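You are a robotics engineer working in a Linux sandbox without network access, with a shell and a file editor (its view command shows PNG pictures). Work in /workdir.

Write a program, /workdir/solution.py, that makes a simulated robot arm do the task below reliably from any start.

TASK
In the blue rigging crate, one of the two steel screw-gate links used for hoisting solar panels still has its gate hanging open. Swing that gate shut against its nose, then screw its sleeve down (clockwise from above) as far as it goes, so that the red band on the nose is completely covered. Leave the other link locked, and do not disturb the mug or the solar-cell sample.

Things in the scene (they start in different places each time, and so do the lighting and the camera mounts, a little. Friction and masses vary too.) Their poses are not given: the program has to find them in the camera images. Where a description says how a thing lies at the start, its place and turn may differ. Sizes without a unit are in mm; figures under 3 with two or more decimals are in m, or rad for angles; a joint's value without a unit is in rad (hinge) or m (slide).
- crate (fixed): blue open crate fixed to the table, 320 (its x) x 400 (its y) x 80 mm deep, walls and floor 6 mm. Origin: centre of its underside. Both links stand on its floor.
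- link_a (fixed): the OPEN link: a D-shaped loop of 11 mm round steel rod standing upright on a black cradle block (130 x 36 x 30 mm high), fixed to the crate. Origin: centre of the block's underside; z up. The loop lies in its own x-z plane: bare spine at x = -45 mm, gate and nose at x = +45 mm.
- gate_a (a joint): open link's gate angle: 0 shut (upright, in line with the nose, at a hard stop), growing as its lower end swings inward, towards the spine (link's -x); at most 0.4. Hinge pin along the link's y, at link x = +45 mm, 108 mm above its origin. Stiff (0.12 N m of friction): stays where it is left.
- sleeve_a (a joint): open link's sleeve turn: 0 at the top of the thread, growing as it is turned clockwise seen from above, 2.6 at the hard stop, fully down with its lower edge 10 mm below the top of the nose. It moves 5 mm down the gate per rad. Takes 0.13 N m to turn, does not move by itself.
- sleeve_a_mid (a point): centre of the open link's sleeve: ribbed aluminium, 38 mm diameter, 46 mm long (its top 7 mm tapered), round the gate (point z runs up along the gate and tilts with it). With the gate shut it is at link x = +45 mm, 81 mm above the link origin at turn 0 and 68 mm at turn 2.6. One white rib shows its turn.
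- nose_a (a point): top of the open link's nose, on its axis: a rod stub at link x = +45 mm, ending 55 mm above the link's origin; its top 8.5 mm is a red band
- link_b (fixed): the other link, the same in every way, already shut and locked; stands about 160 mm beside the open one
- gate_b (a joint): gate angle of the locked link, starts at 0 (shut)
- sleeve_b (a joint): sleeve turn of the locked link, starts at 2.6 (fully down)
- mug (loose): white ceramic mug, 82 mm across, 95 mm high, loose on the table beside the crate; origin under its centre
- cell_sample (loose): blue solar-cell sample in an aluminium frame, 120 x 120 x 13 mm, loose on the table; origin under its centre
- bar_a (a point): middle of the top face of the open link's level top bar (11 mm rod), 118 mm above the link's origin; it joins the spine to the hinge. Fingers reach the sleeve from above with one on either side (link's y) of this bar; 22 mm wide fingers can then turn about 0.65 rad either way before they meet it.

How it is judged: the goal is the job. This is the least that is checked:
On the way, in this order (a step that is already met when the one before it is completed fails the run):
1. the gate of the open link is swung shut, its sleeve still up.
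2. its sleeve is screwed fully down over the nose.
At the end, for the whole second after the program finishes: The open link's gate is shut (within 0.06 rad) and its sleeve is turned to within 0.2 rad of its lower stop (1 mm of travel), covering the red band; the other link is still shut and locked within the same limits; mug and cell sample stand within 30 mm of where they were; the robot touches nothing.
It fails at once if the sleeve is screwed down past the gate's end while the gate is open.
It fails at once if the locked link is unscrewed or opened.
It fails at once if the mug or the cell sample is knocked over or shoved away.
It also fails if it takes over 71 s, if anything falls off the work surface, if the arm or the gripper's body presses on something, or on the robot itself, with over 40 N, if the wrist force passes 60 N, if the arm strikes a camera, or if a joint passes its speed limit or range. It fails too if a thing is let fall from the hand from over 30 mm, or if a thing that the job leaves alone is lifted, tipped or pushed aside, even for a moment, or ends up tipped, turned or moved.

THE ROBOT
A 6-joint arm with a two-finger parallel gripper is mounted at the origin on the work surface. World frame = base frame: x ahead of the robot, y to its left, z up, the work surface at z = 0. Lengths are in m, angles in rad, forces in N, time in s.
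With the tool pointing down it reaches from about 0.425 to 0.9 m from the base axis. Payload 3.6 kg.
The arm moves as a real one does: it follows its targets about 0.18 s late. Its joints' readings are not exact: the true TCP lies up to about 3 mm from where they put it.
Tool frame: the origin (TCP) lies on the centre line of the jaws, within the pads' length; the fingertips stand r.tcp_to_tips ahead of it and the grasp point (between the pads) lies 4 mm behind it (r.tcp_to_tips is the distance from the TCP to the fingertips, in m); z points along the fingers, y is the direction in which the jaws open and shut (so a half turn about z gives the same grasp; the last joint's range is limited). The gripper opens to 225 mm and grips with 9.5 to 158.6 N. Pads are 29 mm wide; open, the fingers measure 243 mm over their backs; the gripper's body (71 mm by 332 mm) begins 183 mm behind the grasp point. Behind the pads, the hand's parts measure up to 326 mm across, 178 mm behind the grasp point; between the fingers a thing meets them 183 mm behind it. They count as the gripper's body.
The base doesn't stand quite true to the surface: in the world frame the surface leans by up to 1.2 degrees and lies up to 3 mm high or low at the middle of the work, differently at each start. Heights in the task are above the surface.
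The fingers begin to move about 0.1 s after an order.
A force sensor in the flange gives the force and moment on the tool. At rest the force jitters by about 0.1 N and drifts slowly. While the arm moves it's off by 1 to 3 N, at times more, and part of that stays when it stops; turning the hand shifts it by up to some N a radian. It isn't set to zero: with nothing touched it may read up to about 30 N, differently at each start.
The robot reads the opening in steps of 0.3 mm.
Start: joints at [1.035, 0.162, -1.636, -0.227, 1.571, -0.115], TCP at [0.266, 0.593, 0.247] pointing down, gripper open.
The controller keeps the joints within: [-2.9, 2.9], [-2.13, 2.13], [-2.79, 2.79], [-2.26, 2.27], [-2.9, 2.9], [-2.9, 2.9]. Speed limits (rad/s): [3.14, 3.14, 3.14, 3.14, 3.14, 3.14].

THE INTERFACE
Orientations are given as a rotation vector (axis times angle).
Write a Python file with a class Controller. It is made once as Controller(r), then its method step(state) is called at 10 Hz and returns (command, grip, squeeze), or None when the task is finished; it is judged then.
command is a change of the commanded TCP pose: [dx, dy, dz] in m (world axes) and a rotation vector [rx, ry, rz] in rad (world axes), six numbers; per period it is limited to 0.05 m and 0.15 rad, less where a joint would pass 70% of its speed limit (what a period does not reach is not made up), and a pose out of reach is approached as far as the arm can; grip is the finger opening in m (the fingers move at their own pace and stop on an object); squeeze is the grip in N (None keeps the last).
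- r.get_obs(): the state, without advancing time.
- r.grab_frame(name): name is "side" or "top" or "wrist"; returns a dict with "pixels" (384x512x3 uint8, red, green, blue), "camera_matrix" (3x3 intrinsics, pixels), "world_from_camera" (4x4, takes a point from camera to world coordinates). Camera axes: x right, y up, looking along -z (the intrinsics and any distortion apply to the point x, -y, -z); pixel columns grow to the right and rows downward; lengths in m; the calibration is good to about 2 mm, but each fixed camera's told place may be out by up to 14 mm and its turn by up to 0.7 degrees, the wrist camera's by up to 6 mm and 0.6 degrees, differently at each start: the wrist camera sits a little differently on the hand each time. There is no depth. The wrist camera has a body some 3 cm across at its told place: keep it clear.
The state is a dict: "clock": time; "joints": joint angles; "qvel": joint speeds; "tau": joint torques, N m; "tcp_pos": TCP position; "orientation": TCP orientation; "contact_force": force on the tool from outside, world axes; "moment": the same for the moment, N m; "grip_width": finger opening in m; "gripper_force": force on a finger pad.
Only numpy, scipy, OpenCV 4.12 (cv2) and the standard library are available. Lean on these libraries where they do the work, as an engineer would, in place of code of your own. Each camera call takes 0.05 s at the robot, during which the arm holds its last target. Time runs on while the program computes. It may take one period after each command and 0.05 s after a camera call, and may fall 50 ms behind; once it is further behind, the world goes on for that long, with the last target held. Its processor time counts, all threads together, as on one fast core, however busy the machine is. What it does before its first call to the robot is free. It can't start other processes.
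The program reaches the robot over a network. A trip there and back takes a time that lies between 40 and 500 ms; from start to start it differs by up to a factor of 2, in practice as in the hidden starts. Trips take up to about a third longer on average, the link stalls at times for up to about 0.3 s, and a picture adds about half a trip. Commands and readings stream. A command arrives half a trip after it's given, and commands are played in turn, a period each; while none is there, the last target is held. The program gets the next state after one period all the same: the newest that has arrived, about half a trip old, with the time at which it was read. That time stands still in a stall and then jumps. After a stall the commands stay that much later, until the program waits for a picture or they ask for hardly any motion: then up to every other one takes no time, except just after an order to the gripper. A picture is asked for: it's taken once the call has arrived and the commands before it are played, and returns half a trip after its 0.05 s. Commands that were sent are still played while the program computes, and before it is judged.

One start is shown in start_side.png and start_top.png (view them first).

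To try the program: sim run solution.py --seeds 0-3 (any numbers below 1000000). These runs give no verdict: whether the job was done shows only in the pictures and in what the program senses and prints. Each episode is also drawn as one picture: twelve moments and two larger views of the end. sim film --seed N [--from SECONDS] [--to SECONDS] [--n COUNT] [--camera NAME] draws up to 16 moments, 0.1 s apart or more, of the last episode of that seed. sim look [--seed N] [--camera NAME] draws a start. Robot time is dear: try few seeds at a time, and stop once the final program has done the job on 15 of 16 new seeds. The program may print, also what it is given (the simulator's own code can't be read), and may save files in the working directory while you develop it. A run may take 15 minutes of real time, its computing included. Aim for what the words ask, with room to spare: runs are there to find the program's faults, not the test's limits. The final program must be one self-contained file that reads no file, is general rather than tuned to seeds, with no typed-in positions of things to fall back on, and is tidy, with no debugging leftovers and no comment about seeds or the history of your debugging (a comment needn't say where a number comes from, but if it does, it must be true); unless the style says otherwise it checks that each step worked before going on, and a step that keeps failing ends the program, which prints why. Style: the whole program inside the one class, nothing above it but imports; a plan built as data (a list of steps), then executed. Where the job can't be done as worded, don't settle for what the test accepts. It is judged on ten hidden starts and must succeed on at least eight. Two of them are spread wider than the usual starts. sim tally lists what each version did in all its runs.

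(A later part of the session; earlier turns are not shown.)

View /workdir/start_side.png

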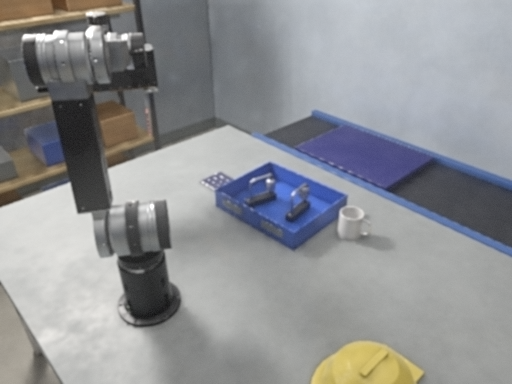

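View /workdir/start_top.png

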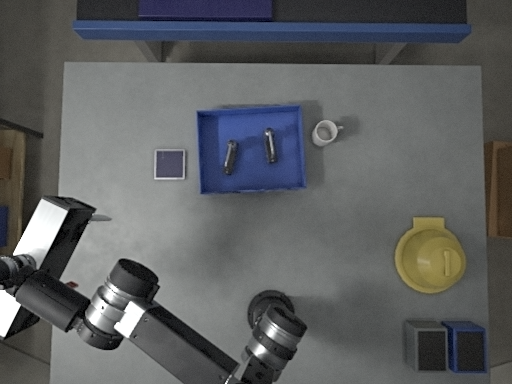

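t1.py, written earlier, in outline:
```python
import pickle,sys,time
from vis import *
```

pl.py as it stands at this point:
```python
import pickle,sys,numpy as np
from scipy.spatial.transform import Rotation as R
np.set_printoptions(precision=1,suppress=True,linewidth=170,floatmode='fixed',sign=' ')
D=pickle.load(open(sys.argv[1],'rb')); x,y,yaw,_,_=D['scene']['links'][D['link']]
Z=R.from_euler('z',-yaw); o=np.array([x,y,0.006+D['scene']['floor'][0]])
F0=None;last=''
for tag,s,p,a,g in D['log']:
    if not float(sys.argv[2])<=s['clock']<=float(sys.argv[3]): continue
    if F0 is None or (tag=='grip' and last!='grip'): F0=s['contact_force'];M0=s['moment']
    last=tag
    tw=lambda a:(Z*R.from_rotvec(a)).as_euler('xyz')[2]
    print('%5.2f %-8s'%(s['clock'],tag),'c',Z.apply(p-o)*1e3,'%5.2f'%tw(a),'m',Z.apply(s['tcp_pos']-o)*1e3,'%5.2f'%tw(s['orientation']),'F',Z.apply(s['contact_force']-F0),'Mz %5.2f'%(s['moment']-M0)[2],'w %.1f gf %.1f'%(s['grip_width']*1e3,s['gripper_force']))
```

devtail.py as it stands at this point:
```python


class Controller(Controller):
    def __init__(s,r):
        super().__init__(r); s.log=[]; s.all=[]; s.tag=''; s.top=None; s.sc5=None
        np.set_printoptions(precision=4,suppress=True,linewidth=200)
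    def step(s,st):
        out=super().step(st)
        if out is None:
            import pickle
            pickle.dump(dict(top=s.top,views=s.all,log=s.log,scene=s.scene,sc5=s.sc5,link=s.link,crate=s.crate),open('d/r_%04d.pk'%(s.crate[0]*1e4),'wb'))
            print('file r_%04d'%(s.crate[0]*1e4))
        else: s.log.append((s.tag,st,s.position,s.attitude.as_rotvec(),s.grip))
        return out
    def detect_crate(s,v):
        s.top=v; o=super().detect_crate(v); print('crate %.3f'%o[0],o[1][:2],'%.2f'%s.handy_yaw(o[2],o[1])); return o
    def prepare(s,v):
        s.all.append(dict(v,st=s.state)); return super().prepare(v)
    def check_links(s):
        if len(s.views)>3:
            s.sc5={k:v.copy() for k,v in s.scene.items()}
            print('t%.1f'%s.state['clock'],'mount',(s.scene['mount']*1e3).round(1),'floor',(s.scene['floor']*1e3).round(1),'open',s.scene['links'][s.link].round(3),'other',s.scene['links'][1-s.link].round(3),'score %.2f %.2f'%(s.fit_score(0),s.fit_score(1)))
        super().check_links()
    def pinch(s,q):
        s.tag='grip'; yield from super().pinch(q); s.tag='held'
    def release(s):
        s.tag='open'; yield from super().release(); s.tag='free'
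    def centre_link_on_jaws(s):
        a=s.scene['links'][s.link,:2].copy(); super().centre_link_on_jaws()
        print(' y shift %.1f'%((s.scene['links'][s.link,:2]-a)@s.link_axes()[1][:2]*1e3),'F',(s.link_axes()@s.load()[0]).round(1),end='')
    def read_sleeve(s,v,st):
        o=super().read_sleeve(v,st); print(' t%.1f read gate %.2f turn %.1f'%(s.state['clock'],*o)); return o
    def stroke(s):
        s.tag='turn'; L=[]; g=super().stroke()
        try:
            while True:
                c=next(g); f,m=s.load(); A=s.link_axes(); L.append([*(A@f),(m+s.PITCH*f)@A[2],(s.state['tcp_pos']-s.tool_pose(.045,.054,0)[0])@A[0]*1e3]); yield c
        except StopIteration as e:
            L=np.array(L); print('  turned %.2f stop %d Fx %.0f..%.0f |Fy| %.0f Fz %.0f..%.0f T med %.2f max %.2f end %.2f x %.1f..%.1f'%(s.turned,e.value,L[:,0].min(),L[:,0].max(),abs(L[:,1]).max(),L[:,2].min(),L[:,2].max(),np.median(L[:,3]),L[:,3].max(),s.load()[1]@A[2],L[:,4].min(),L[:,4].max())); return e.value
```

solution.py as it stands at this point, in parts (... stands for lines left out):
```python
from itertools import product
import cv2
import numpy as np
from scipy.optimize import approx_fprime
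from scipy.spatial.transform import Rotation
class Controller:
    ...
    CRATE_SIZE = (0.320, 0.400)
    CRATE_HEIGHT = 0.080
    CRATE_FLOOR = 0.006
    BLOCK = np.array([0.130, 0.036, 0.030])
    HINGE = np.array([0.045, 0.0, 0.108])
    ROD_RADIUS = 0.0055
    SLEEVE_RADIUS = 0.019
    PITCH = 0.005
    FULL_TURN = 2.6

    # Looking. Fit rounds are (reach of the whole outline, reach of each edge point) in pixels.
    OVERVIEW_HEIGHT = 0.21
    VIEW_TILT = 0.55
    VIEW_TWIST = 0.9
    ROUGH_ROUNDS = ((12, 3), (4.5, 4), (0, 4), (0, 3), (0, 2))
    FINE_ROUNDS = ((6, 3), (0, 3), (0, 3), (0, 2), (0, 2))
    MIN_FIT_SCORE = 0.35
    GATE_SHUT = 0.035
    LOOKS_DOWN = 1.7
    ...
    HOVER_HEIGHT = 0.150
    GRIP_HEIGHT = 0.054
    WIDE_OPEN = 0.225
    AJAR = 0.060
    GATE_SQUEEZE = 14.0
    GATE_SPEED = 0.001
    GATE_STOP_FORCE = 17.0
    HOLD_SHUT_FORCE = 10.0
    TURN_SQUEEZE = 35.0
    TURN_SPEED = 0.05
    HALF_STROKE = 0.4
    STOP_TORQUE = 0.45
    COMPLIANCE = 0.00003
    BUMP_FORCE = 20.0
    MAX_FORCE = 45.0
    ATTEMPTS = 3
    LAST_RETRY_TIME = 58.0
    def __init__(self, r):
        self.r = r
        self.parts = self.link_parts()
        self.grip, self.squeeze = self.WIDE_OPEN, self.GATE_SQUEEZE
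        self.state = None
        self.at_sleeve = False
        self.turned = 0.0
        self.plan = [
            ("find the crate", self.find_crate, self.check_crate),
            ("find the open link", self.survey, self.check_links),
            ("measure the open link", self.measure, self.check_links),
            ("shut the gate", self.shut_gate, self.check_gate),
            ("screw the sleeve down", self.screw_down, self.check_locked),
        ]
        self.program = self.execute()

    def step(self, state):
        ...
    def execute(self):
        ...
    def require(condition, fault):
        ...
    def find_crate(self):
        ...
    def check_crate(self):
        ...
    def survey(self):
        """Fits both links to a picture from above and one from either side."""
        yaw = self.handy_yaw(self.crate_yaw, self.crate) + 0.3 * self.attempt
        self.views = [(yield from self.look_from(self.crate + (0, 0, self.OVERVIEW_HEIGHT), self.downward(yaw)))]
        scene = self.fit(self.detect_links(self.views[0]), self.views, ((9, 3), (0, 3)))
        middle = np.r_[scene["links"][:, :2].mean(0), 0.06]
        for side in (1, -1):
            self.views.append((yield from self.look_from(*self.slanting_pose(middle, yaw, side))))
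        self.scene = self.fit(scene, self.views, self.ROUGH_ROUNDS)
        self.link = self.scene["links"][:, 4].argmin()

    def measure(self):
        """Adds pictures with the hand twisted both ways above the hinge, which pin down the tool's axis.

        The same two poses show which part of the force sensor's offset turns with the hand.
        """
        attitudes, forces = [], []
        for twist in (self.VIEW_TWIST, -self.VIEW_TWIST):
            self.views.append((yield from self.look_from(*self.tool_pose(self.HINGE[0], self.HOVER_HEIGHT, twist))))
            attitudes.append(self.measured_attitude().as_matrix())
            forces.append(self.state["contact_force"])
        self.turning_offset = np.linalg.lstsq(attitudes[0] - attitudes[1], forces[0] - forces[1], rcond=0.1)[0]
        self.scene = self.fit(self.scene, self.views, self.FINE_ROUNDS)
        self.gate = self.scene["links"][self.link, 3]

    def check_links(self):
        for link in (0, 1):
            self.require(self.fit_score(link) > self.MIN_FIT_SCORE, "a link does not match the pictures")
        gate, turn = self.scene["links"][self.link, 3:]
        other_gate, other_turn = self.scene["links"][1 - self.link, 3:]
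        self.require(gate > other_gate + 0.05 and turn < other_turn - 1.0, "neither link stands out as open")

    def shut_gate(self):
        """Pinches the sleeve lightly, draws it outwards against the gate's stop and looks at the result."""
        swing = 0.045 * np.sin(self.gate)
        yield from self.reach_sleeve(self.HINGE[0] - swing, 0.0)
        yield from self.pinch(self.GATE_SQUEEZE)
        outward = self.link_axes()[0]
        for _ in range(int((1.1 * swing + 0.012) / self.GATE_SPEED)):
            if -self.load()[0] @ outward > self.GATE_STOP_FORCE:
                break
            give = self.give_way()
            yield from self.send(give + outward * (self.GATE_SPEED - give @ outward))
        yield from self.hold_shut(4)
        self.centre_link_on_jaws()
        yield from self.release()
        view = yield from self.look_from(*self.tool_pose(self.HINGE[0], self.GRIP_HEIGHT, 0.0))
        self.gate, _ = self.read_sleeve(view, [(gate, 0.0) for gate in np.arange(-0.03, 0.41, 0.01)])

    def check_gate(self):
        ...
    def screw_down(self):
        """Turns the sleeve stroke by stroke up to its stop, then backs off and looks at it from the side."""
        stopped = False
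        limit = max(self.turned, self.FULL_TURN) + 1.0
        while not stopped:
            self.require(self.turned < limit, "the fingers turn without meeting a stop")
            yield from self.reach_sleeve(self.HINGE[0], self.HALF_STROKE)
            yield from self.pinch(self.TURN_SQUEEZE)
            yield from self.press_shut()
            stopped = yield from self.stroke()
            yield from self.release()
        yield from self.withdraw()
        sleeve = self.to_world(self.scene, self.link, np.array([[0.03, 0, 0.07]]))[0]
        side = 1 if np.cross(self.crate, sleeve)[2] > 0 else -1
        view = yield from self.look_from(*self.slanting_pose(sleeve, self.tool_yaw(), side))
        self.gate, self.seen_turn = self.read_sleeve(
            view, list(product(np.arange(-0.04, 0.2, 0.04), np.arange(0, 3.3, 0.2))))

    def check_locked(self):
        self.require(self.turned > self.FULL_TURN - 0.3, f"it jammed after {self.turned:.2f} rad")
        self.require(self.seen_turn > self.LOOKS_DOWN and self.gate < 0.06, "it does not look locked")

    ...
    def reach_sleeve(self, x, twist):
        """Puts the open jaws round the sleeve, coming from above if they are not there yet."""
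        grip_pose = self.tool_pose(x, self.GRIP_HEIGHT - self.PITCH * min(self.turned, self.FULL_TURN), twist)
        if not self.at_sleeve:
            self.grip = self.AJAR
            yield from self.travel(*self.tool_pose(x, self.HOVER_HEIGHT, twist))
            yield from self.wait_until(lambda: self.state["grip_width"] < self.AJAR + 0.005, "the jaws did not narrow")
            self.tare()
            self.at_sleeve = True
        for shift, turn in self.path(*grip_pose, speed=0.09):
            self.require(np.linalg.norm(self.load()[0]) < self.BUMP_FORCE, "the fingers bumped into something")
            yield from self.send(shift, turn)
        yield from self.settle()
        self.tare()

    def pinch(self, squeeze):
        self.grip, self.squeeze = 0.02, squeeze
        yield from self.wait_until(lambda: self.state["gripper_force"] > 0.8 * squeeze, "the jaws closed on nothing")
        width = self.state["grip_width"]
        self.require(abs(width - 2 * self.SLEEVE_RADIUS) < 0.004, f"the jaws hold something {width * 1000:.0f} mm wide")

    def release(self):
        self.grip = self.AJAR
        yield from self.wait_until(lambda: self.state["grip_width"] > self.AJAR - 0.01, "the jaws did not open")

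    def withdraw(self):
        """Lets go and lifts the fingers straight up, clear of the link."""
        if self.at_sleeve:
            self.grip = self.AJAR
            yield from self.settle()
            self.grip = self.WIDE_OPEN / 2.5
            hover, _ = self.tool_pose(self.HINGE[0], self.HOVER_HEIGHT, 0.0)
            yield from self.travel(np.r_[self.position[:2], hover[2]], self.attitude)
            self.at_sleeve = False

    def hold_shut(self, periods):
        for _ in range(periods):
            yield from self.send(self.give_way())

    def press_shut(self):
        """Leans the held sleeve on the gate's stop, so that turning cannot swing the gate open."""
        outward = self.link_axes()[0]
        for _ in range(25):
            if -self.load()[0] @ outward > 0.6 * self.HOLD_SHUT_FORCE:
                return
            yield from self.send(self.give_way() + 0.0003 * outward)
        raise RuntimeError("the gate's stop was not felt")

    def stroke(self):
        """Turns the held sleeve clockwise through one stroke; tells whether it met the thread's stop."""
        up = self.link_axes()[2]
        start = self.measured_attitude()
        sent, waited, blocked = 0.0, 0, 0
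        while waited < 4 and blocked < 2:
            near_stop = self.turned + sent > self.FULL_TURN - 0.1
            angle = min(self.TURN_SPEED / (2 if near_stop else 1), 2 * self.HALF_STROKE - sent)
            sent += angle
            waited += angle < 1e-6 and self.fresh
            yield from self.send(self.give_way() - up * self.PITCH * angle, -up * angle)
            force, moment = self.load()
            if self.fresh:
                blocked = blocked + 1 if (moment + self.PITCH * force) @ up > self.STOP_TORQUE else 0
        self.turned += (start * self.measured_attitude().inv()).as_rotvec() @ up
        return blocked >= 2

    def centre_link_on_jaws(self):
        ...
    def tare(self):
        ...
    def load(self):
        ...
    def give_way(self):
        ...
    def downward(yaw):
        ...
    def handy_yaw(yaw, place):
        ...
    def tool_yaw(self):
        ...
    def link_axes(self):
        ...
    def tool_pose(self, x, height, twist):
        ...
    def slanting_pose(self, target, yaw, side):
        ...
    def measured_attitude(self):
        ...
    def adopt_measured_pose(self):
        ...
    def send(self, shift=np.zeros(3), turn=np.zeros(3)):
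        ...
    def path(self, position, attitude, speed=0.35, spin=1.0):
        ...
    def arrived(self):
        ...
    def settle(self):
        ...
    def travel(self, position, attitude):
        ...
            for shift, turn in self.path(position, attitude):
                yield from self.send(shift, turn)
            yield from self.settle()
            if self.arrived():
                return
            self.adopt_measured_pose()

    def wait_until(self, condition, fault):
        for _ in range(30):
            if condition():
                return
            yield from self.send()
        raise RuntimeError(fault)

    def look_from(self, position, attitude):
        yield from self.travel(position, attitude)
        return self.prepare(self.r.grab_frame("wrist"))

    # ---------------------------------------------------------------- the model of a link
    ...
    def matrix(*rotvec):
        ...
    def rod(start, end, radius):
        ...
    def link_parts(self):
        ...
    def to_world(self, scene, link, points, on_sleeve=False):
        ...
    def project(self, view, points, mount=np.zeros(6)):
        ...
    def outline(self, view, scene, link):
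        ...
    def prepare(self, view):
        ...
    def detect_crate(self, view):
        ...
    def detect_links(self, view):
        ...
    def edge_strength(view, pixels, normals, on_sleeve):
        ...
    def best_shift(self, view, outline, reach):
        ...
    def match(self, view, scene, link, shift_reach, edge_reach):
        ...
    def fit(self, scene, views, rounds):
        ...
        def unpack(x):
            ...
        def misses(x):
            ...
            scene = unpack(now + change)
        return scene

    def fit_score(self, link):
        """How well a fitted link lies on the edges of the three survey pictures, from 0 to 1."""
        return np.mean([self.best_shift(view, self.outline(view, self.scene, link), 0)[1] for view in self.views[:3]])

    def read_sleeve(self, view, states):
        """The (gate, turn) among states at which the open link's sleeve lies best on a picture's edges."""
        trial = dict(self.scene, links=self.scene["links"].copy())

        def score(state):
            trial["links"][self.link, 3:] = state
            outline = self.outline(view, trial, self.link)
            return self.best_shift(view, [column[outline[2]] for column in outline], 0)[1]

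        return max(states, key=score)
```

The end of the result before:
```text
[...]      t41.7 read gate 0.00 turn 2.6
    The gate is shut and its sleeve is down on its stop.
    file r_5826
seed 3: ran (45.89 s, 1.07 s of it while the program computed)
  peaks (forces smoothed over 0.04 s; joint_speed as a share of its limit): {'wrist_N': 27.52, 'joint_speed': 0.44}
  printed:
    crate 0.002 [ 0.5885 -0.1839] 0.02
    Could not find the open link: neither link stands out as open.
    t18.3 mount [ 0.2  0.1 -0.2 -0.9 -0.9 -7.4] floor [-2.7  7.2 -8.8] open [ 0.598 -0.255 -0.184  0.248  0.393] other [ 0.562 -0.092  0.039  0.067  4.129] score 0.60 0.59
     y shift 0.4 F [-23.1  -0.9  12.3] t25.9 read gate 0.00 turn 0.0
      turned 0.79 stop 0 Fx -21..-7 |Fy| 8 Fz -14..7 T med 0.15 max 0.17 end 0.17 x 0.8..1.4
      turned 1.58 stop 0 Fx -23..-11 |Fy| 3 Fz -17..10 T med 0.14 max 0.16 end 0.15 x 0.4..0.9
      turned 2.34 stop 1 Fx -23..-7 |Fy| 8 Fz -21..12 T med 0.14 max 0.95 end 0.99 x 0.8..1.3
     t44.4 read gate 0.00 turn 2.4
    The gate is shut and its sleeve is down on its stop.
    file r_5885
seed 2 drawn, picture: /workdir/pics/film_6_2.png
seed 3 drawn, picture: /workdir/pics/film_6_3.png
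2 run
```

```bash
cd /workdir; cat > dv.py <<'E'
import pickle,sys,time,cv2,numpy as np
from solution import Controller
from t1 import draw
np.set_printoptions(precision=3,suppress=True,linewidth=200)
class RR: tcp_to_tips=0.008
def load(fn):
    D=pickle.load(open(fn,'rb')); C=Controller(RR())
    if not isinstance(D,dict): D=dict(top=D[0][0],views=[D[0][i] for i in (3,8,9,6,7)])
    _,C.crate,C.crate_yaw=C.detect_crate(D['top']); vs=[]
    for v in D['views']: C.state=v['st']; vs.append(C.prepare(v))
    return C,D,vs
E
python3 - <<'E'
from dv import *
C,D,vs=load('d/r_5885.pk')
sc=C.fit(C.detect_links(vs[0]),vs[:1],((9,3),(0,3))); print(sc)
sc=C.fit(sc,vs[:3],C.ROUGH_ROUNDS); print(sc)
draw(C,vs[:3],sc,'m.png'); draw(C,vs[3:],D['sc5'],'m2.png')
cv2.imwrite('m.png',np.vstack([cv2.imread('m.png'),cv2.imread('m2.png')]))
T=[]
for fn in ('d/r_5826.pk','d/r_5885.pk'):
    C,D,vs=load(fn); T.append(np.hstack([cv2.resize(vs[-2]['pixels'][170:290,220:340,::-1],None,fx=5,fy=5,interpolation=cv2.INTER_CUBIC),cv2.resize(vs[-1]['pixels'][120:270,180:380,::-1],None,fx=4,fy=4,interpolation=cv2.INTER_CUBIC)]))
cv2.imwrite('m2.png',np.vstack(T))
E
python3 pl.py d/r_5885.pk 21 30
```

View /workdir/m.png

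View /workdir/m2.png

```text
{'mount': array([ 0.   , -0.   ,  0.002, -0.001, -0.001, -0.   ]), 'floor': array([-0.003,  0.003,  0.   ]), 'links': array([[ 0.598, -0.258, -0.158,  0.201,  1.86 ],
       [ 0.56 , -0.092,  0.047,  0.22 ,  1.631]])}
{'mount': array([ 0.   ,  0.   , -0.001, -0.001, -0.003, -0.004]), 'floor': array([-0.002,  0.005, -0.01 ]), 'links': array([[ 0.599, -0.256, -0.176,  0.251,  0.389],
       [ 0.562, -0.094,  0.041,  0.259,  2.148]])}
21.01          c [ 33.2  -1.3 109.8] -0.00 m [ 33.5  -1.8 140.7] -0.00 F [ 0.0  0.0  0.0] Mz  0.00 w 60.1 gf 0.0
21.11          c [ 33.2  -1.2 101.1] -0.00 m [ 33.3  -1.7 131.1] -0.00 F [-0.4 -0.4  0.2] Mz  0.01 w 60.1 gf 0.0
21.21          c [33.3 -1.2 92.4] -0.00 m [ 33.2  -1.7 121.7] -0.00 F [ 1.2 -0.3 -0.0] Mz  0.02 w 60.1 gf 0.0
21.31          c [33.4 -1.1 83.6] -0.00 m [ 33.2  -1.7 112.6] -0.00 F [ 0.1 -0.3 -0.5] Mz  0.01 w 60.1 gf 0.0
21.41          c [33.4 -1.0 74.9] -0.00 m [ 33.3  -1.8 103.8] -0.00 F [-0.1  0.2  1.0] Mz  0.01 w 60.1 gf 0.0
21.51          c [33.5 -1.0 68.4] -0.00 m [33.3 -1.8 95.0] -0.00 F [ 0.0  0.4  1.1] Mz  0.01 w 60.1 gf 0.0
21.61          c [33.5 -0.9 64.0] -0.00 m [33.3 -1.8 86.2] -0.00 F [-0.4 -0.5  0.5] Mz  0.00 w 60.1 gf 0.0
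21.71          c [33.5 -0.9 61.8] -0.00 m [33.3 -1.8 77.9] -0.00 F [ 0.4 -0.0  0.8] Mz  0.01 w 60.1 gf 0.0
21.81          c [33.5 -0.9 61.8] -0.00 m [33.2 -1.7 71.1] -0.00 F [ 0.5 -0.6  0.2] Mz  0.01 w 60.1 gf 0.0
21.91          c [33.5 -0.9 61.8] -0.00 m [33.3 -1.8 66.4] -0.00 F [ 0.2 -0.0 -0.6] Mz  0.01 w 60.1 gf 0.0
22.01          c [33.5 -0.9 61.8] -0.00 m [33.3 -1.7 63.7] -0.00 F [ 0.1 -0.2 -0.4] Mz  0.01 w 60.1 gf 0.0
22.11          c [33.5 -0.9 61.8] -0.00 m [33.4 -1.8 62.9] -0.00 F [ 0.5 -0.7  0.0] Mz  0.02 w 60.1 gf 0.0
22.21 grip     c [33.5 -0.9 61.8] -0.00 m [33.5 -1.7 62.6] -0.00 F [ 0.0  0.0  0.0] Mz  0.00 w 60.1 gf 0.0
22.31 grip     c [33.5 -0.9 61.8] -0.00 m [33.6 -1.3 62.5]  0.00 F [-0.4  0.4  0.3] Mz -0.01 w 60.1 gf 0.0
22.41 grip     c [33.5 -0.9 61.8] -0.00 m [33.6 -1.0 62.4]  0.00 F [-0.3  0.6  0.4] Mz  0.00 w 57.9 gf 0.0
22.51 grip     c [33.5 -0.9 61.8] -0.00 m [33.6 -0.8 62.4]  0.00 F [-0.4  0.6  0.4] Mz -0.03 w 46.5 gf 0.0
22.61 held     c [34.5 -0.9 61.8] -0.00 m [33.6 -0.7 62.4]  0.00 F [-0.6  0.5  0.7] Mz  0.00 w 37.9 gf 13.5
22.71 held     c [35.5 -0.9 61.9] -0.00 m [33.6 -0.7 62.4]  0.00 F [-0.8  0.5  1.0] Mz -0.02 w 37.7 gf 14.2
22.81 held     c [36.5 -0.9 62.0] -0.00 m [33.7 -0.6 62.3]  0.00 F [-0.3 -0.6  3.3] Mz -0.02 w 37.7 gf 14.0
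22.91 held     c [37.5 -1.0 62.4] -0.00 m [33.6 -0.6 61.9]  0.00 F [ 0.6 -2.3 14.0] Mz -0.01 w 37.7 gf 14.0
23.01 held     c [38.5 -1.1 63.0] -0.00 m [33.8 -0.5 61.6]  0.00 F [ 0.8 -3.8 18.9] Mz -0.05 w 37.7 gf 14.0
23.11 held     c [39.5 -1.1 63.4] -0.00 m [34.7 -0.6 61.6]  0.00 F [-2.2 -2.5 14.9] Mz -0.02 w 37.7 gf 14.0
23.21 held     c [40.5 -1.2 63.7] -0.00 m [35.6 -0.6 61.6]  0.00 F [-3.8 -1.6  9.8] Mz -0.01 w 37.7 gf 14.0
23.31 held     c [41.5 -1.2 64.0] -0.00 m [36.5 -0.5 61.5]  0.00 F [-4.4 -1.5  6.6] Mz  0.00 w 37.7 gf 14.0
23.41 held     c [42.5 -1.3 64.1] -0.00 m [37.0 -0.5 61.5]  0.00 F [-4.9 -2.2  4.5] Mz -0.01 w 37.7 gf 14.0
23.51 held     c [43.5 -1.4 64.2] -0.00 m [37.7 -0.5 61.4]  0.00 F [-5.5 -2.3  2.9] Mz -0.02 w 37.7 gf 14.0
23.61 held     c [44.5 -1.4 64.3] -0.00 m [38.4 -0.5 61.4]  0.00 F [-5.6 -2.3  1.8] Mz -0.00 w 37.7 gf 14.0
23.71 held     c [45.5 -1.5 64.3] -0.00 m [39.2 -0.5 61.3]  0.00 F [-6.0 -2.3  1.0] Mz -0.01 w 37.7 gf 14.0
23.81 held     c [46.5 -1.6 64.3] -0.00 m [40.0 -0.5 61.2]  0.00 F [-6.2 -1.7  0.5] Mz -0.02 w 37.7 gf 14.0
23.91 held     c [47.5 -1.6 64.3] -0.00 m [40.9 -0.6 61.1]  0.00 F [-6.2 -1.3  0.3] Mz -0.00 w 37.7 gf 14.0
24.01 held     c [48.5 -1.6 64.3] -0.00 m [41.8 -0.6 61.1]  0.00 F [-6.1 -1.1 -0.0] Mz -0.02 w 37.7 gf 14.0
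24.11 held     c [49.5 -1.7 64.3] -0.00 m [42.8 -0.6 61.0]  0.00 F [-6.2 -1.0 -0.2] Mz -0.02 w 37.7 gf 14.0
24.21 held     c [50.5 -1.7 64.3] -0.00 m [43.8 -0.6 61.1]  0.00 F [-6.0 -0.8 -0.3] Mz -0.02 w 37.7 gf 14.0
24.31 held     c [51.5 -1.7 64.4] -0.00 m [44.6 -0.6 60.9]  0.00 F [-11.4  -0.8   2.4] Mz -0.03 w 37.7 gf 14.0
24.41 held     c [51.2 -1.7 64.7] -0.00 m [45.0 -0.6 60.7]  0.00 F [-20.0  -0.1   9.7] Mz  0.03 w 37.7 gf 14.0
24.51 held     c [50.7 -1.7 65.1] -0.00 m [45.4 -0.6 60.5]  0.00 F [-25.0  -0.3  13.1] Mz  0.05 w 37.7 gf 14.0
24.61 held     c [50.3 -1.7 65.5] -0.00 m [45.8 -0.6 60.4]  0.00 F [-25.2  -0.2  12.0] Mz  0.04 w 37.7 gf 14.0
24.71 held     c [49.9 -1.8 65.8] -0.00 m [45.8 -0.6 60.3]  0.00 F [-24.3  -0.7  11.7] Mz  0.05 w 37.7 gf 14.0
24.81 open     c [49.9 -1.8 65.8] -0.00 m [45.7 -0.5 60.3]  0.00 F [-23.2  -1.0  12.1] Mz  0.04 w 37.7 gf 14.0
24.91 open     c [49.9 -1.8 65.8] -0.00 m [45.7 -0.5 60.3]  0.00 F [-21.7  -1.2  12.5] Mz  0.03 w 37.7 gf 14.0
25.01 open     c [49.9 -1.8 65.8] -0.00 m [45.9 -0.4 60.4]  0.00 F [-0.2 -0.2  1.0] Mz -0.03 w 39.9 gf 0.0
25.11 free     c [48.5 -1.5 64.9] -0.00 m [46.7 -0.5 61.1]  0.00 F [-0.6  0.6 -0.5] Mz -0.01 w 51.2 gf 0.0
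25.21 free     c [47.2 -1.1 63.9] -0.00 m [48.1 -0.9 62.4]  0.00 F [-0.3  0.1  0.3] Mz  0.00 w 59.0 gf 0.0
25.31 free     c [45.9 -0.8 62.9] -0.00 m [48.3 -1.0 62.6]  0.00 F [-0.5  0.3 -0.7] Mz  0.01 w 59.8 gf 0.0
25.41 free     c [44.5 -0.5 61.9] -0.00 m [48.3 -1.0 62.8]  0.00 F [ 0.2  0.8 -1.0] Mz -0.02 w 60.1 gf 0.0
25.51 free     c [44.5 -0.5 61.9] -0.00 m [48.8 -1.2 64.3]  0.00 F [ 1.7 -0.7  1.8] Mz -0.02 w 60.1 gf 0.0
25.61 free     c [44.5 -0.5 61.9] -0.00 m [47.5 -0.7 64.1]  0.00 F [-0.2  0.0 -0.0] Mz -0.01 w 60.1 gf 0.0
25.71 free     c [44.5 -0.5 61.9] -0.00 m [46.1 -0.3 63.3]  0.00 F [-0.4 -0.2 -0.2] Mz  0.00 w 60.1 gf 0.0
25.81 free     c [44.5 -0.5 61.9] -0.00 m [45.4 -0.0 62.8]  0.00 F [ 0.1  0.4  0.1] Mz  0.01 w 60.1 gf 0.0
25.91 free     c [44.5 -0.5 61.9]  0.02 m [ 45.0   0.1  62.6]  0.00 F [ 0.3 -0.0  0.2] Mz -0.02 w 60.1 gf 0.0
26.15 free     c [44.5 -0.5 61.9]  0.06 m [ 44.8   0.2  62.5] -0.00 F [ 0.2  0.5 -0.0] Mz -0.01 w 60.1 gf 0.0
26.25 free     c [44.5 -0.5 61.9]  0.12 m [ 44.8   0.4  62.5] -0.00 F [ 0.1  0.4  0.1] Mz  0.00 w 60.1 gf 0.0
26.35 free     c [44.5 -0.5 61.9]  0.20 m [ 44.8   0.4  62.4]  0.02 F [ 0.3  0.3 -0.1] Mz -0.01 w 60.1 gf 0.0
26.45 free     c [44.5 -0.5 61.9]  0.28 m [ 44.8   0.5  62.4]  0.05 F [ 0.5  0.7 -0.2] Mz -0.01 w 60.1 gf 0.0
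26.55 free     c [44.5 -0.5 61.9]  0.34 m [ 44.8   0.4  62.4]  0.11 F [-0.1  0.1  0.3] Mz -0.02 w 60.1 gf 0.0
26.65 free     c [44.5 -0.5 61.9]  0.38 m [ 44.9   0.4  62.5]  0.18 F [-0.2  0.3 -0.3] Mz -0.02 w 60.1 gf 0.0
26.75 free     c [44.5 -0.5 61.9]  0.40 m [ 44.8   0.4  62.4]  0.25 F [ 0.5  0.5 -0.2] Mz  0.00 w 60.1 gf 0.0
26.85 free     c [44.5 -0.5 61.9]  0.40 m [ 44.9   0.4  62.5]  0.31 F [ 0.5  0.7 -0.2] Mz -0.02 w 60.1 gf 0.0
26.95 free     c [44.5 -0.5 61.9]  0.40 m [ 44.9   0.4  62.5]  0.36 F [ 0.4  0.8 -0.4] Mz  0.00 w 60.1 gf 0.0
27.05 free     c [44.5 -0.5 61.9]  0.40 m [ 44.8   0.4  62.4]  0.38 F [ 0.5  0.7  0.0] Mz -0.01 w 60.1 gf 0.0
27.15 free     c [44.5 -0.5 61.9]  0.40 m [ 44.8   0.4  62.5]  0.39 F [ 0.1  0.6 -0.2] Mz -0.03 w 60.1 gf 0.0
27.25 free     c [44.5 -0.5 61.9]  0.40 m [ 44.8   0.4  62.5]  0.40 F [ 0.1  0.7 -0.3] Mz -0.03 w 60.1 gf 0.0
27.35 grip     c [44.5 -0.5 61.9]  0.40 m [ 44.8   0.4  62.4]  0.40 F [ 0.0  0.0  0.0] Mz  0.00 w 60.1 gf 0.0
27.45 grip     c [44.5 -0.5 61.9]  0.40 m [ 44.8   0.4  62.4]  0.40 F [-0.1 -0.1 -0.3] Mz -0.01 w 60.1 gf 0.0
27.55 grip     c [44.5 -0.5 61.9]  0.40 m [ 44.8   0.4  62.4]  0.40 F [-0.1  0.2 -0.5] Mz -0.00 w 57.9 gf 0.0
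27.65 grip     c [44.5 -0.5 61.9]  0.40 m [ 44.8   0.4  62.4]  0.40 F [-0.0 -0.1 -0.4] Mz  0.01 w 46.5 gf 0.0
27.75 held     c [45.2 -0.7 61.8]  0.40 m [44.8 -0.1 62.5]  0.40 F [ 3.3 -5.4 -1.8] Mz -0.03 w 37.4 gf 33.3
27.85 held     c [46.0 -0.8 61.8]  0.40 m [44.7 -0.2 62.5]  0.40 F [ 3.7 -1.7 -1.0] Mz -0.01 w 37.4 gf 35.0
27.95 held     c [46.7 -0.8 61.8]  0.40 m [44.7 -0.2 62.4]  0.40 F [ 3.7 -1.5 -0.8] Mz -0.02 w 37.4 gf 35.0
28.05 held     c [47.4 -0.8 61.8]  0.40 m [44.7 -0.2 62.5]  0.40 F [ 3.5 -1.5 -1.0] Mz -0.02 w 37.4 gf 35.0
28.15 held     c [48.1 -0.9 61.8]  0.40 m [44.7 -0.2 62.5]  0.40 F [ 3.7 -1.5 -0.8] Mz -0.01 w 37.4 gf 35.0
28.25 held     c [48.6 -0.9 61.6]  0.40 m [44.9 -0.3 62.6]  0.40 F [-1.7 -0.7 -4.0] Mz  0.01 w 37.4 gf 35.0
28.35 turn     c [48.7 -0.8 61.2]  0.35 m [45.3 -0.4 62.7]  0.40 F [-7.4  3.1 -6.7] Mz  0.03 w 37.4 gf 35.0
28.45 turn     c [48.6 -0.6 61.0]  0.30 m [45.6 -0.5 62.4]  0.40 F [-15.3   5.9   0.3] Mz  0.05 w 37.4 gf 35.0
28.55 turn     c [48.2 -0.4 60.9]  0.25 m [45.8 -0.5 62.2]  0.40 F [-20.6   7.5   5.6] Mz  0.19 w 37.4 gf 35.0
28.65 turn     c [47.9 -0.2 60.8]  0.20 m [45.9 -0.6 62.0]  0.36 F [-20.8   6.6   6.7] Mz  0.17 w 37.4 gf 35.0
28.75 turn     c [47.7 -0.0 60.7]  0.15 m [45.9 -0.5 61.9]  0.32 F [-18.1   6.1   4.4] Mz  0.18 w 37.4 gf 35.0
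28.85 turn     c [ 47.5   0.1  60.4]  0.10 m [45.8 -0.6 61.9]  0.27 F [-16.9   4.5  -0.9] Mz  0.22 w 37.4 gf 35.0
28.95 turn     c [ 47.3   0.2  60.0]  0.05 m [45.8 -0.6 61.8]  0.22 F [-14.8   2.7  -6.8] Mz  0.23 w 37.4 gf 35.0
29.05 turn     c [ 47.2   0.3  59.4] -0.00 m [45.7 -0.6 61.8]  0.17 F [-13.6   2.4 -12.3] Mz  0.25 w 37.4 gf 35.0
29.15 turn     c [ 47.1   0.4  58.7] -0.05 m [45.7 -0.6 61.6]  0.12 F [-12.3   1.4 -14.3] Mz  0.26 w 37.4 gf 35.0
29.25 turn     c [ 47.1   0.4  58.1] -0.10 m [45.6 -0.5 61.3]  0.07 F [-10.2   0.5 -11.5] Mz  0.25 w 37.4 gf 35.0
29.35 turn     c [ 47.2   0.3  57.6] -0.15 m [45.5 -0.6 61.0]  0.02 F [ -7.8  -2.2 -10.0] Mz  0.23 w 37.4 gf 35.0
29.45 turn     c [ 47.1   0.3  57.1] -0.20 m [45.7 -0.6 60.6] -0.03 F [-12.5  -1.0  -8.2] Mz  0.23 w 37.4 gf 35.0
29.55 turn     c [ 46.9   0.3  56.6] -0.25 m [45.8 -0.7 60.3] -0.08 F [-17.6  -1.0  -6.5] Mz  0.24 w 37.4 gf 35.0
29.65 turn     c [ 46.6   0.3  56.2] -0.30 m [46.0 -0.7 60.0] -0.13 F [-20.8  -0.5  -5.4] Mz  0.25 w 37.4 gf 35.0
29.75 turn     c [ 46.3   0.3  55.9] -0.35 m [46.0 -0.8 59.7] -0.18 F [-20.8  -0.9  -2.6] Mz  0.23 w 37.4 gf 35.0
29.85 turn     c [ 46.0   0.3  55.6] -0.40 m [46.0 -0.8 59.4] -0.23 F [-20.4  -2.0  -1.8] Mz  0.24 w 37.4 gf 35.0
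29.95 turn     c [ 45.7   0.3  55.5] -0.40 m [45.9 -0.8 59.1] -0.28 F [-19.2  -3.0  -1.6] Mz  0.23 w 37.4 gf 35.0
```

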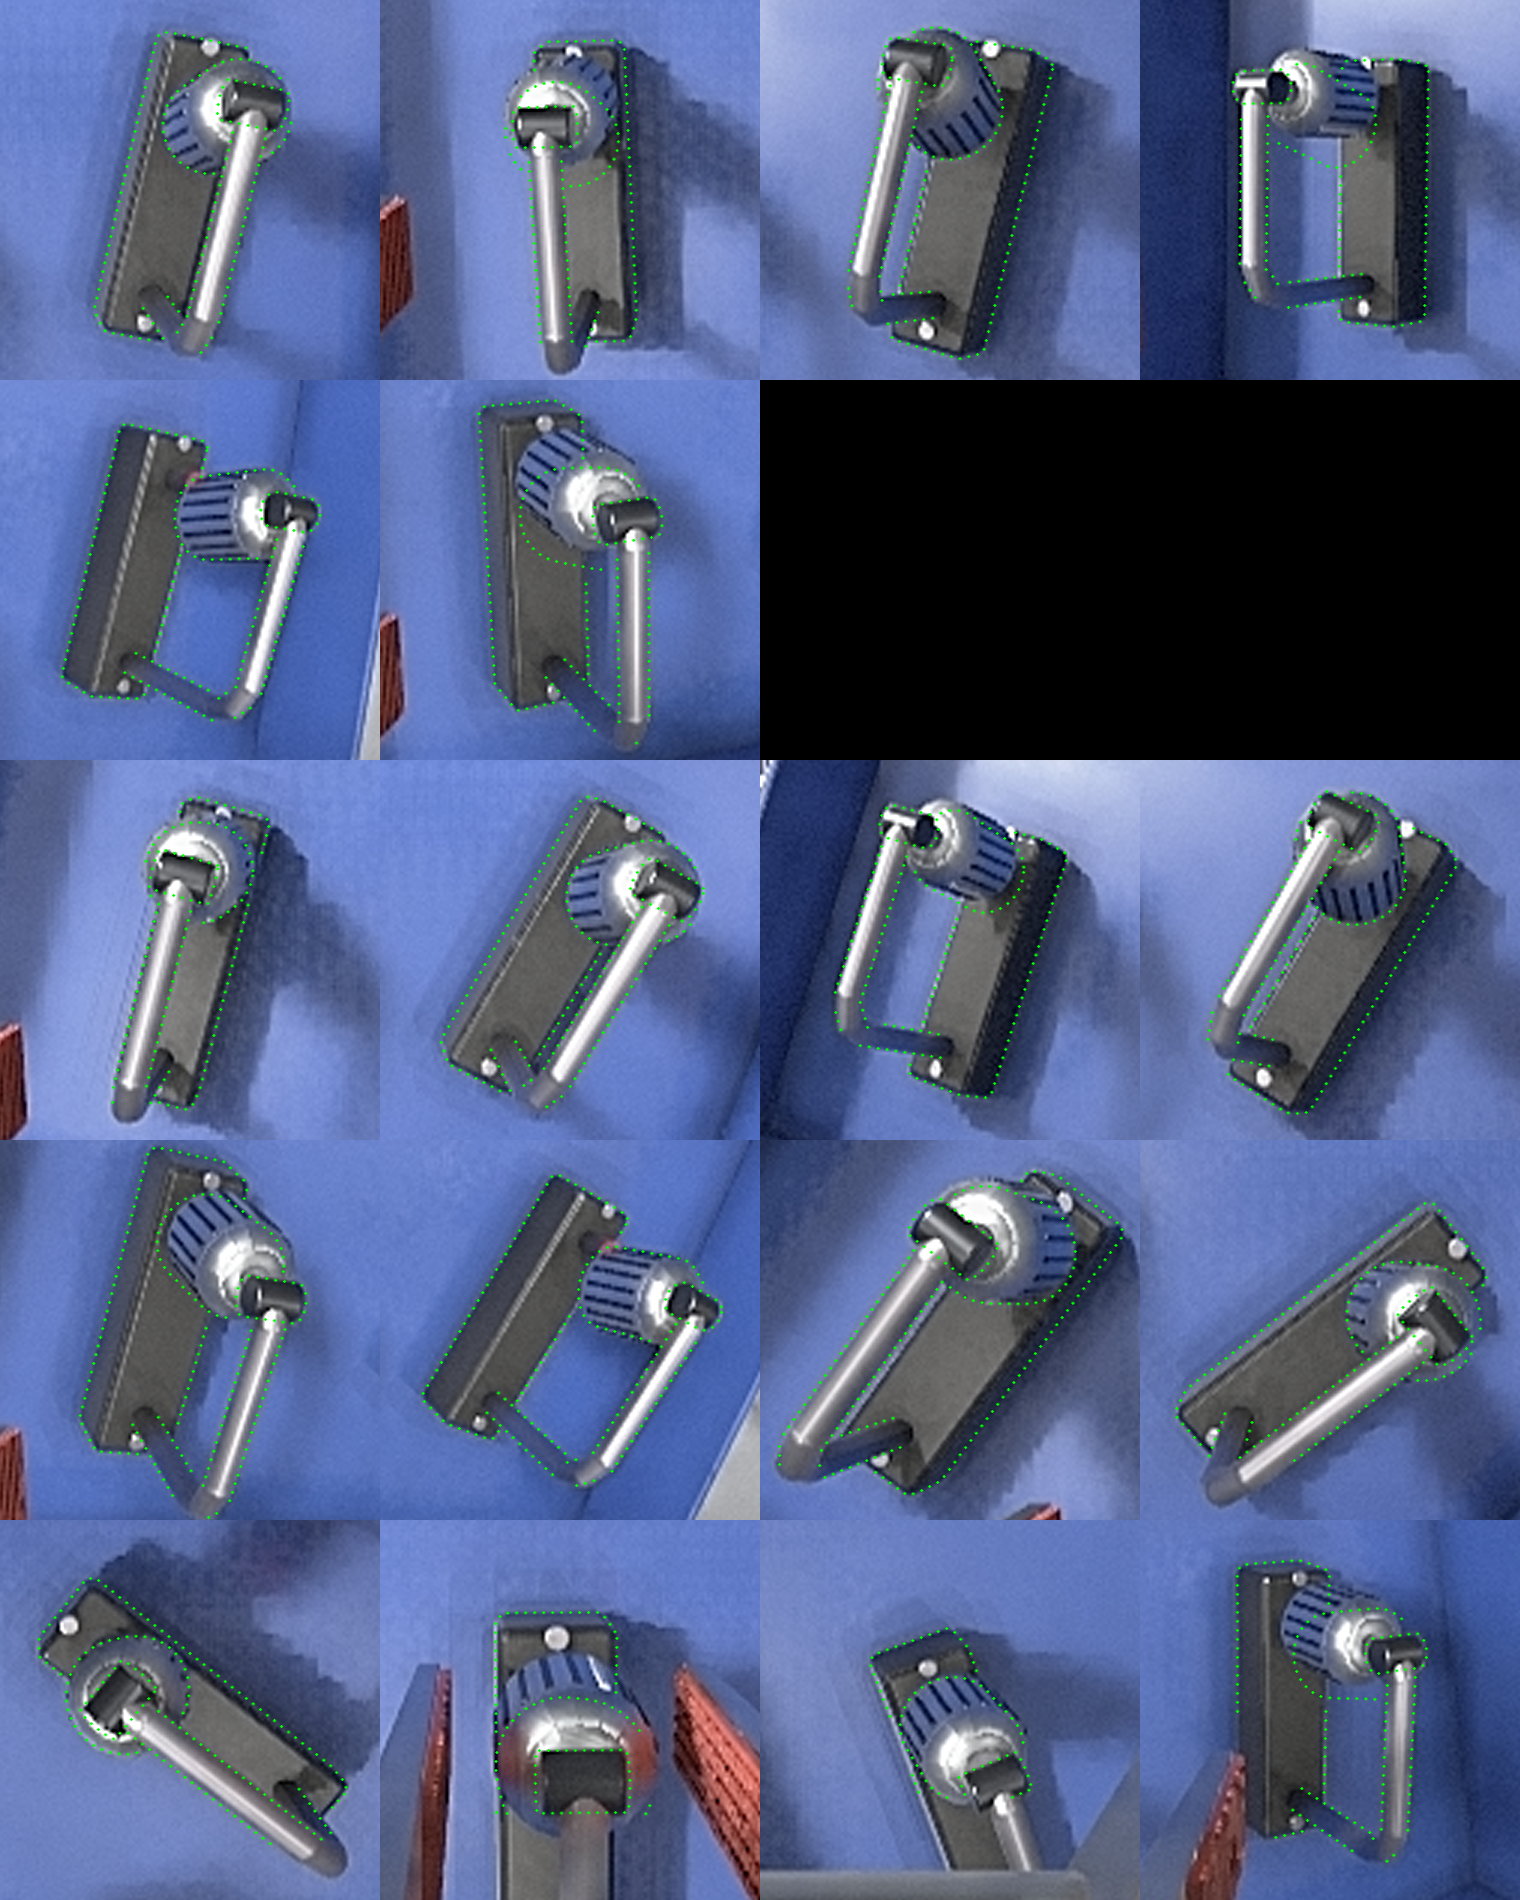

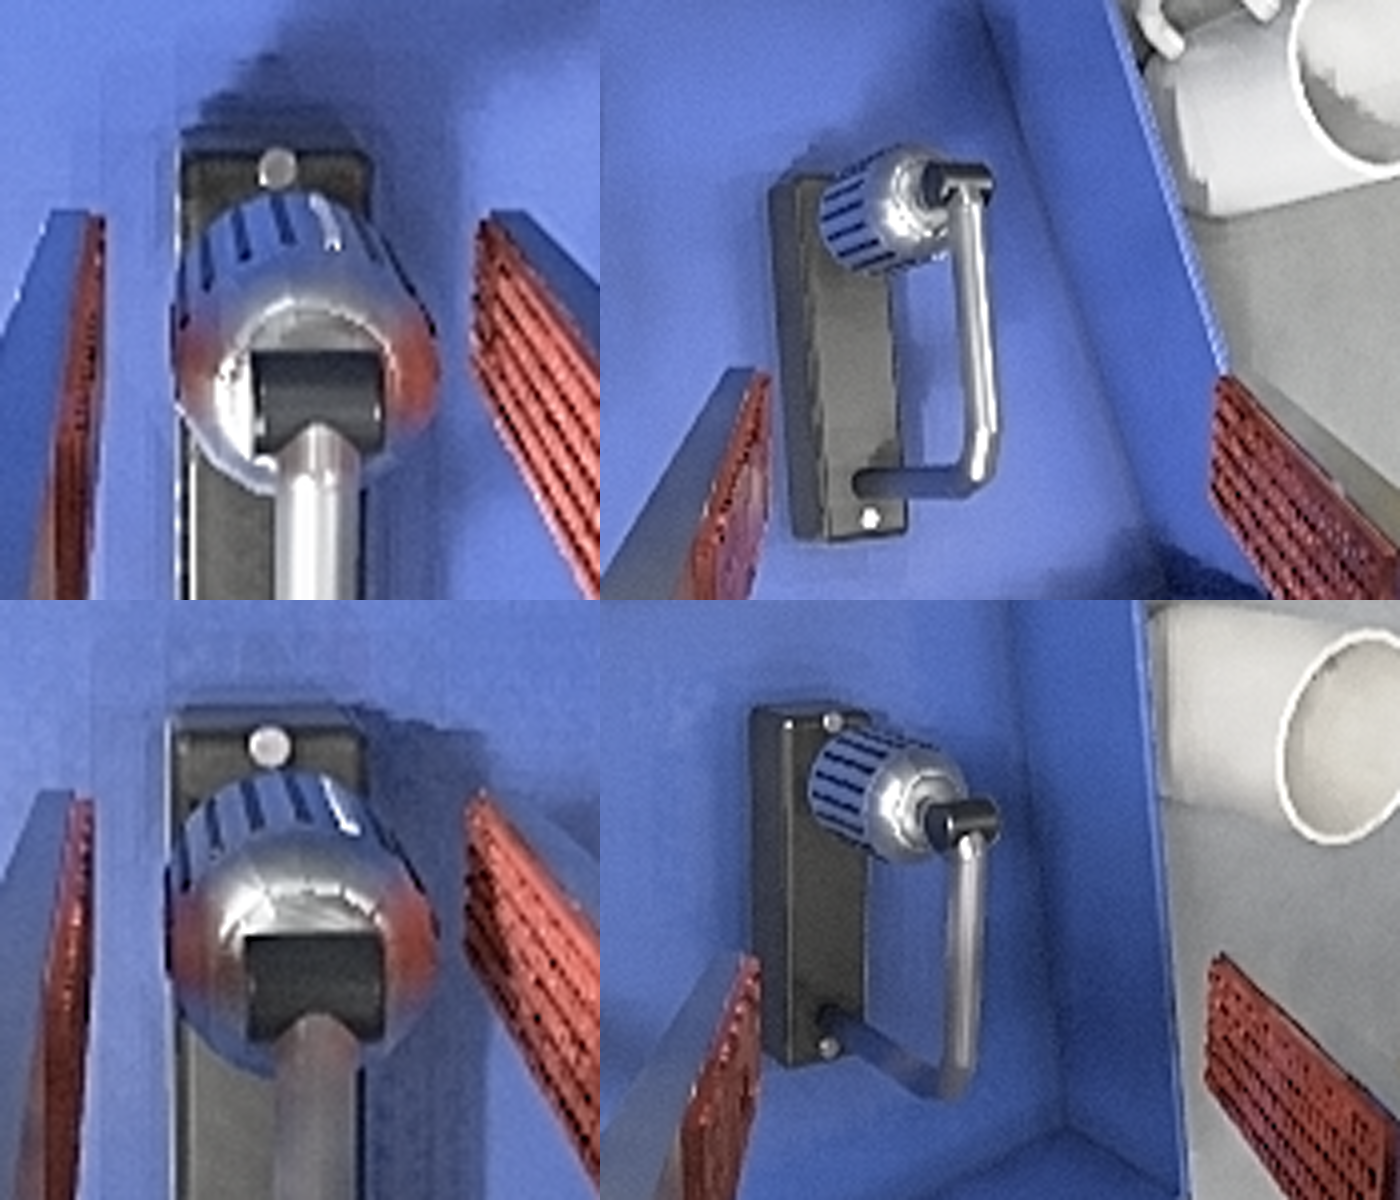

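```bash
cd /workdir; python3 - <<'E'
s=open('solution.py').read()
def rep(a,b):
    global s
    assert s.count(a)==1,(s.count(a),a); s=s.replace(a,b)
rep('''    FULL_TURN = 2.6
''','''    FULL_TURN = 2.6
    TURN_AT_NOSE = 0.6
    MAX_GATE = 0.4
''')
rep("self.survey, self.check_links","self.survey, self.check_one_open")
rep("self.measure, self.check_links","self.measure, self.check_fit")
rep('''        self.link = self.scene["links"][:, 4].argmin()
''','''        self.classify_links()

    def classify_links(self):
        """Tries on each link the locked state and a range of open ones, and keeps what matches best."""
        ajar = [(gate, 0.15) for gate in np.arange(0.04, self.MAX_GATE + 0.01, 0.03)]
        for link in (0, 1):
            self.scene["links"][link, 3:] = self.read_sleeve(link, self.views, [(0.0, self.FULL_TURN)] + ajar)
        self.open_links = np.flatnonzero(self.scene["links"][:, 3] > 0)

    def check_one_open(self):
        self.check_fit()
        self.require(len(self.open_links) == 1, f"{len(self.open_links)} links look open")
        self.link = self.open_links[0]
''')
rep('''        self.gate = self.scene["links"][self.link, 3]
''','''        self.gate = np.clip(self.scene["links"][self.link, 3], 0, self.MAX_GATE)
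''')
a=s.index("    def check_links"); b=s.index("    def shut_gate")
s=s[:a]+'''    def check_fit(self):
        for link in (0, 1):
            self.require(self.fit_score(link) > self.MIN_FIT_SCORE, "a link does not match the pictures")

'''+s[b:]
rep('''        yield from self.hold_shut(4)
''','''        for _ in range(4):
            yield from self.send(self.give_way())
''')
rep('''    def hold_shut(self, periods):
        for _ in range(periods):
            yield from self.send(self.give_way())

''','')
rep('''        self.gate, _ = self.read_sleeve(view, [(gate, 0.0) for gate in np.arange(-0.03, 0.41, 0.01)])
''','''        states = [(gate, 0.15) for gate in np.arange(-0.03, self.MAX_GATE + 0.01, 0.01)]
        self.gate, _ = self.read_sleeve(self.link, [view], states)
''')
rep('''        self.gate, self.seen_turn = self.read_sleeve(
            view, list(product(np.arange(-0.04, 0.2, 0.04), np.arange(0, 3.3, 0.2))))
''','''        states = product(np.arange(-0.04, 0.2, 0.04), np.arange(0, 3.3, 0.2))
        self.gate, self.seen_turn = self.read_sleeve(self.link, [view], states)
''')
rep('''        self.require(self.turned > self.FULL_TURN - 0.3, f"it jammed after {self.turned:.2f} rad")
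''','''        """The sleeve may have started a little way down, though not so far as the top of the nose."""
        self.require(self.turned > self.FULL_TURN - self.TURN_AT_NOSE, f"it jammed after {self.turned:.2f} rad")
''')
rep('''            yield from self.wait_until(lambda: self.state["grip_width"] < self.AJAR + 0.005, "the jaws did not narrow")
''','''            narrowed = yield from self.wait_until(lambda: self.state["grip_width"] < self.AJAR + 0.005)
            self.require(narrowed, "the jaws did not narrow")
''')
rep('''        yield from self.wait_until(lambda: self.state["gripper_force"] > 0.8 * squeeze, "the jaws closed on nothing")
''','''        holding = yield from self.wait_until(lambda: self.state["gripper_force"] > 0.8 * squeeze)
        self.require(holding, "the jaws closed on nothing")
''')
rep('''        self.grip = self.AJAR
        yield from self.wait_until(lambda: self.state["grip_width"] > self.AJAR - 0.01, "the jaws did not open")
''','''        self.grip = self.AJAR
        self.require((yield from self.wait_until(self.jaws_clear)), "the jaws did not open")

    def jaws_clear(self):
        return self.state["grip_width"] > self.AJAR - 0.01
''')
rep('''            yield from self.settle()
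            self.grip = self.WIDE_OPEN / 2.5
''','''            yield from self.wait_until(self.jaws_clear)
''')
rep('''self.attitude)
            self.at_sleeve = False
''','''self.attitude)
            self.grip, self.at_sleeve = self.WIDE_OPEN, False
''')
rep('''        for _ in range(25):''','''        for _ in range(35):''')
rep("self.send(self.give_way() + 0.0003 * outward)","self.send(self.give_way())")
rep('''            near_stop = self.turned + sent > self.FULL_TURN - 0.1
            angle = min(self.TURN_SPEED / (2 if near_stop else 1), 2 * self.HALF_STROKE - sent)
''','''            near_stop = self.turned + sent > self.FULL_TURN - 0.3
            angle = min(self.TURN_SPEED / (2 if near_stop else 1), 2 * self.HALF_STROKE - sent)
''')
rep("TURN_SQUEEZE = 35.0","TURN_SQUEEZE = 30.0")
rep('''    def wait_until(self, condition, fault):
        for _ in range(30):
            if condition():
                return
            yield from self.send()
        raise RuntimeError(fault)
''','''    def wait_until(self, condition):
        """Holds still until a condition is met; tells whether it was, within 3 s."""
        for _ in range(30):
            if condition():
                return True
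            yield from self.send()
        return False
''')
a=s.index("    def read_sleeve")
s=s[:a]+'''    def read_sleeve(self, link, views, states):
        """The (gate, turn) among states at which a link's sleeve lies best on the edges in some pictures."""
        trial = dict(self.scene, links=self.scene["links"].copy())

        def score(state):
            trial["links"][link, 3:] = state
            total = 0.0
            for view in views:
                outline = self.outline(view, trial, link)
                total += self.best_shift(view, [column[outline[2]] for column in outline], 0)[1]
            return total

        return max(states, key=score)
'''
open('solution.py','w').write(s)
s=open('devtail.py').read()
s=s.replace("check_links","check_fit").replace("def read_sleeve(s,v,st):\n        o=super().read_sleeve(v,st); print(","def read_sleeve(s,l,v,st):\n        o=super().read_sleeve(l,v,st); len(v)>1 or print(")
open('devtail.py','w').write(s)
E
cat > stress.py <<'E'
from dv import *
from scipy.spatial.transform import Rotation as R
from multiprocessing import Pool
cv2.setNumThreads(1)
def job(fn):
    rng=np.random.default_rng(0); out=fn+'\n'; ref=None
    for k in range(int(sys.argv[1])):
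        C,D,vs=load(fn); V=D['views'][:5] if len(D['views'])!=10 else D['views'][3:8]
        X=np.eye(4); gain=1
        if k:
            X[:3,3]=rng.uniform(-.004,.004,3); X[:3,:3]=R.from_rotvec(rng.uniform(-.007,.007,3)).as_matrix(); C.crate[:2]+=rng.uniform(-.02,.02,2); C.crate_yaw+=rng.uniform(-.05,.05); gain=rng.uniform(.6,1.2)
        vs=[]
        for v in V: C.state=v['st']; vs.append(C.prepare(dict(v,world_from_camera=v['world_from_camera']@X,pixels=np.clip(v['pixels']*gain*1.0,0,255).astype(np.uint8))))
        C.views=vs[:3]
        try:
            sc=C.fit(C.detect_links(vs[0]),vs[:1],((9,3),(0,3))); C.scene=C.fit(sc,vs[:3],C.ROUGH_ROUNDS); C.classify_links(); C.check_one_open()
            g=C.scene['links'][C.link,3]
            C.views=vs; C.scene=C.fit(C.scene,vs,C.FINE_ROUNDS); p=C.tool_pose(.045,.054,0)[0]
            if ref is None: ref=p
            out+='   d%s g %.2f %s other %s sc %.2f %.2f gain %.2f\n'%(((p-ref)*1e3).round(1),g,C.scene['links'][C.link,3:].round(2),C.scene['links'][1-C.link,3:].round(2),C.fit_score(0),C.fit_score(1),gain)
        except RuntimeError as e: out+='   FAIL %s\n'%e
    return out
if __name__=='__main__':
    with Pool(4) as p:
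        for o in p.map(job,sys.argv[2:]): print(o,end='')
E
OMP_NUM_THREADS=1 python3 stress.py 7 d/s_*.pk d/r_5826.pk d/r_5885.pk
```

```text
d/s_4992.pk
   FAIL a link is out of sight
   FAIL a link is out of sight
   FAIL a link is out of sight
   FAIL a link is out of sight
   FAIL a link is out of sight
   FAIL a link is out of sight
   FAIL a link is out of sight
d/s_6109.pk
   FAIL a link is out of sight
   FAIL a link is out of sight
   FAIL a link is out of sight
   FAIL a link is out of sight
   FAIL a link is out of sight
   FAIL a link is out of sight
   FAIL a link is out of sight
d/r_5826.pk
   d[0. 0. 0.] g 0.25 [0.26 0.3 ] other [0.   2.44] sc 0.62 0.62 gain 1.00
   d[-0.   0.1 -0.4] g 0.25 [0.26 0.31] other [0.  2.4] sc 0.65 0.66 gain 1.16
   d[-0.8  0.3 -0.4] g 0.25 [0.26 0.12] other [-0.    2.46] sc 0.58 0.58 gain 0.85
   d[-0.5 -0.   0.1] g 0.25 [0.26 0.24] other [0.   2.48] sc 0.62 0.62 gain 0.99
   d[-0.3 -0.1 -0.1] g 0.25 [0.26 0.31] other [0.   2.45] sc 0.57 0.57 gain 0.81
   d[-0.2 -0.1  0. ] g 0.25 [0.26 0.31] other [0.   2.42] sc 0.64 0.65 gain 1.10
   d[-0.8  0.1 -0.2] g 0.25 [0.26 0.18] other [-0.    2.42] sc 0.50 0.49 gain 0.63
d/r_5885.pk
   d[0. 0. 0.] g 0.25 [0.25 0.38] other [-0.01  2.31] sc 0.65 0.59 gain 1.00
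   d[-89.8  16.7  -1.6] g 0.04 [0.05 0.78] other [-0.02  2.28] sc 0.68 0.39 gain 1.16
   d[-0.3 -0.1 -0.3] g 0.25 [0.25 0.32] other [-0.01  2.31] sc 0.61 0.55 gain 0.85
   d[-89.1  16.5  -0.8] g 0.34 [0.36 0.24] other [-0.01  2.27] sc 0.64 0.37 gain 0.99
   d[-0.  -0.1 -0.1] g 0.25 [0.25 0.38] other [-0.01  2.29] sc 0.59 0.54 gain 0.81
   d[-89.7  16.6  -1.3] g 0.04 [0.05 0.81] other [-0.02  2.25] sc 0.66 0.38 gain 1.10
   d[-0.3 -0.3  0. ] g 0.25 [0.25 0.35] other [-0.01  2.32] sc 0.51 0.47 gain 0.63
```

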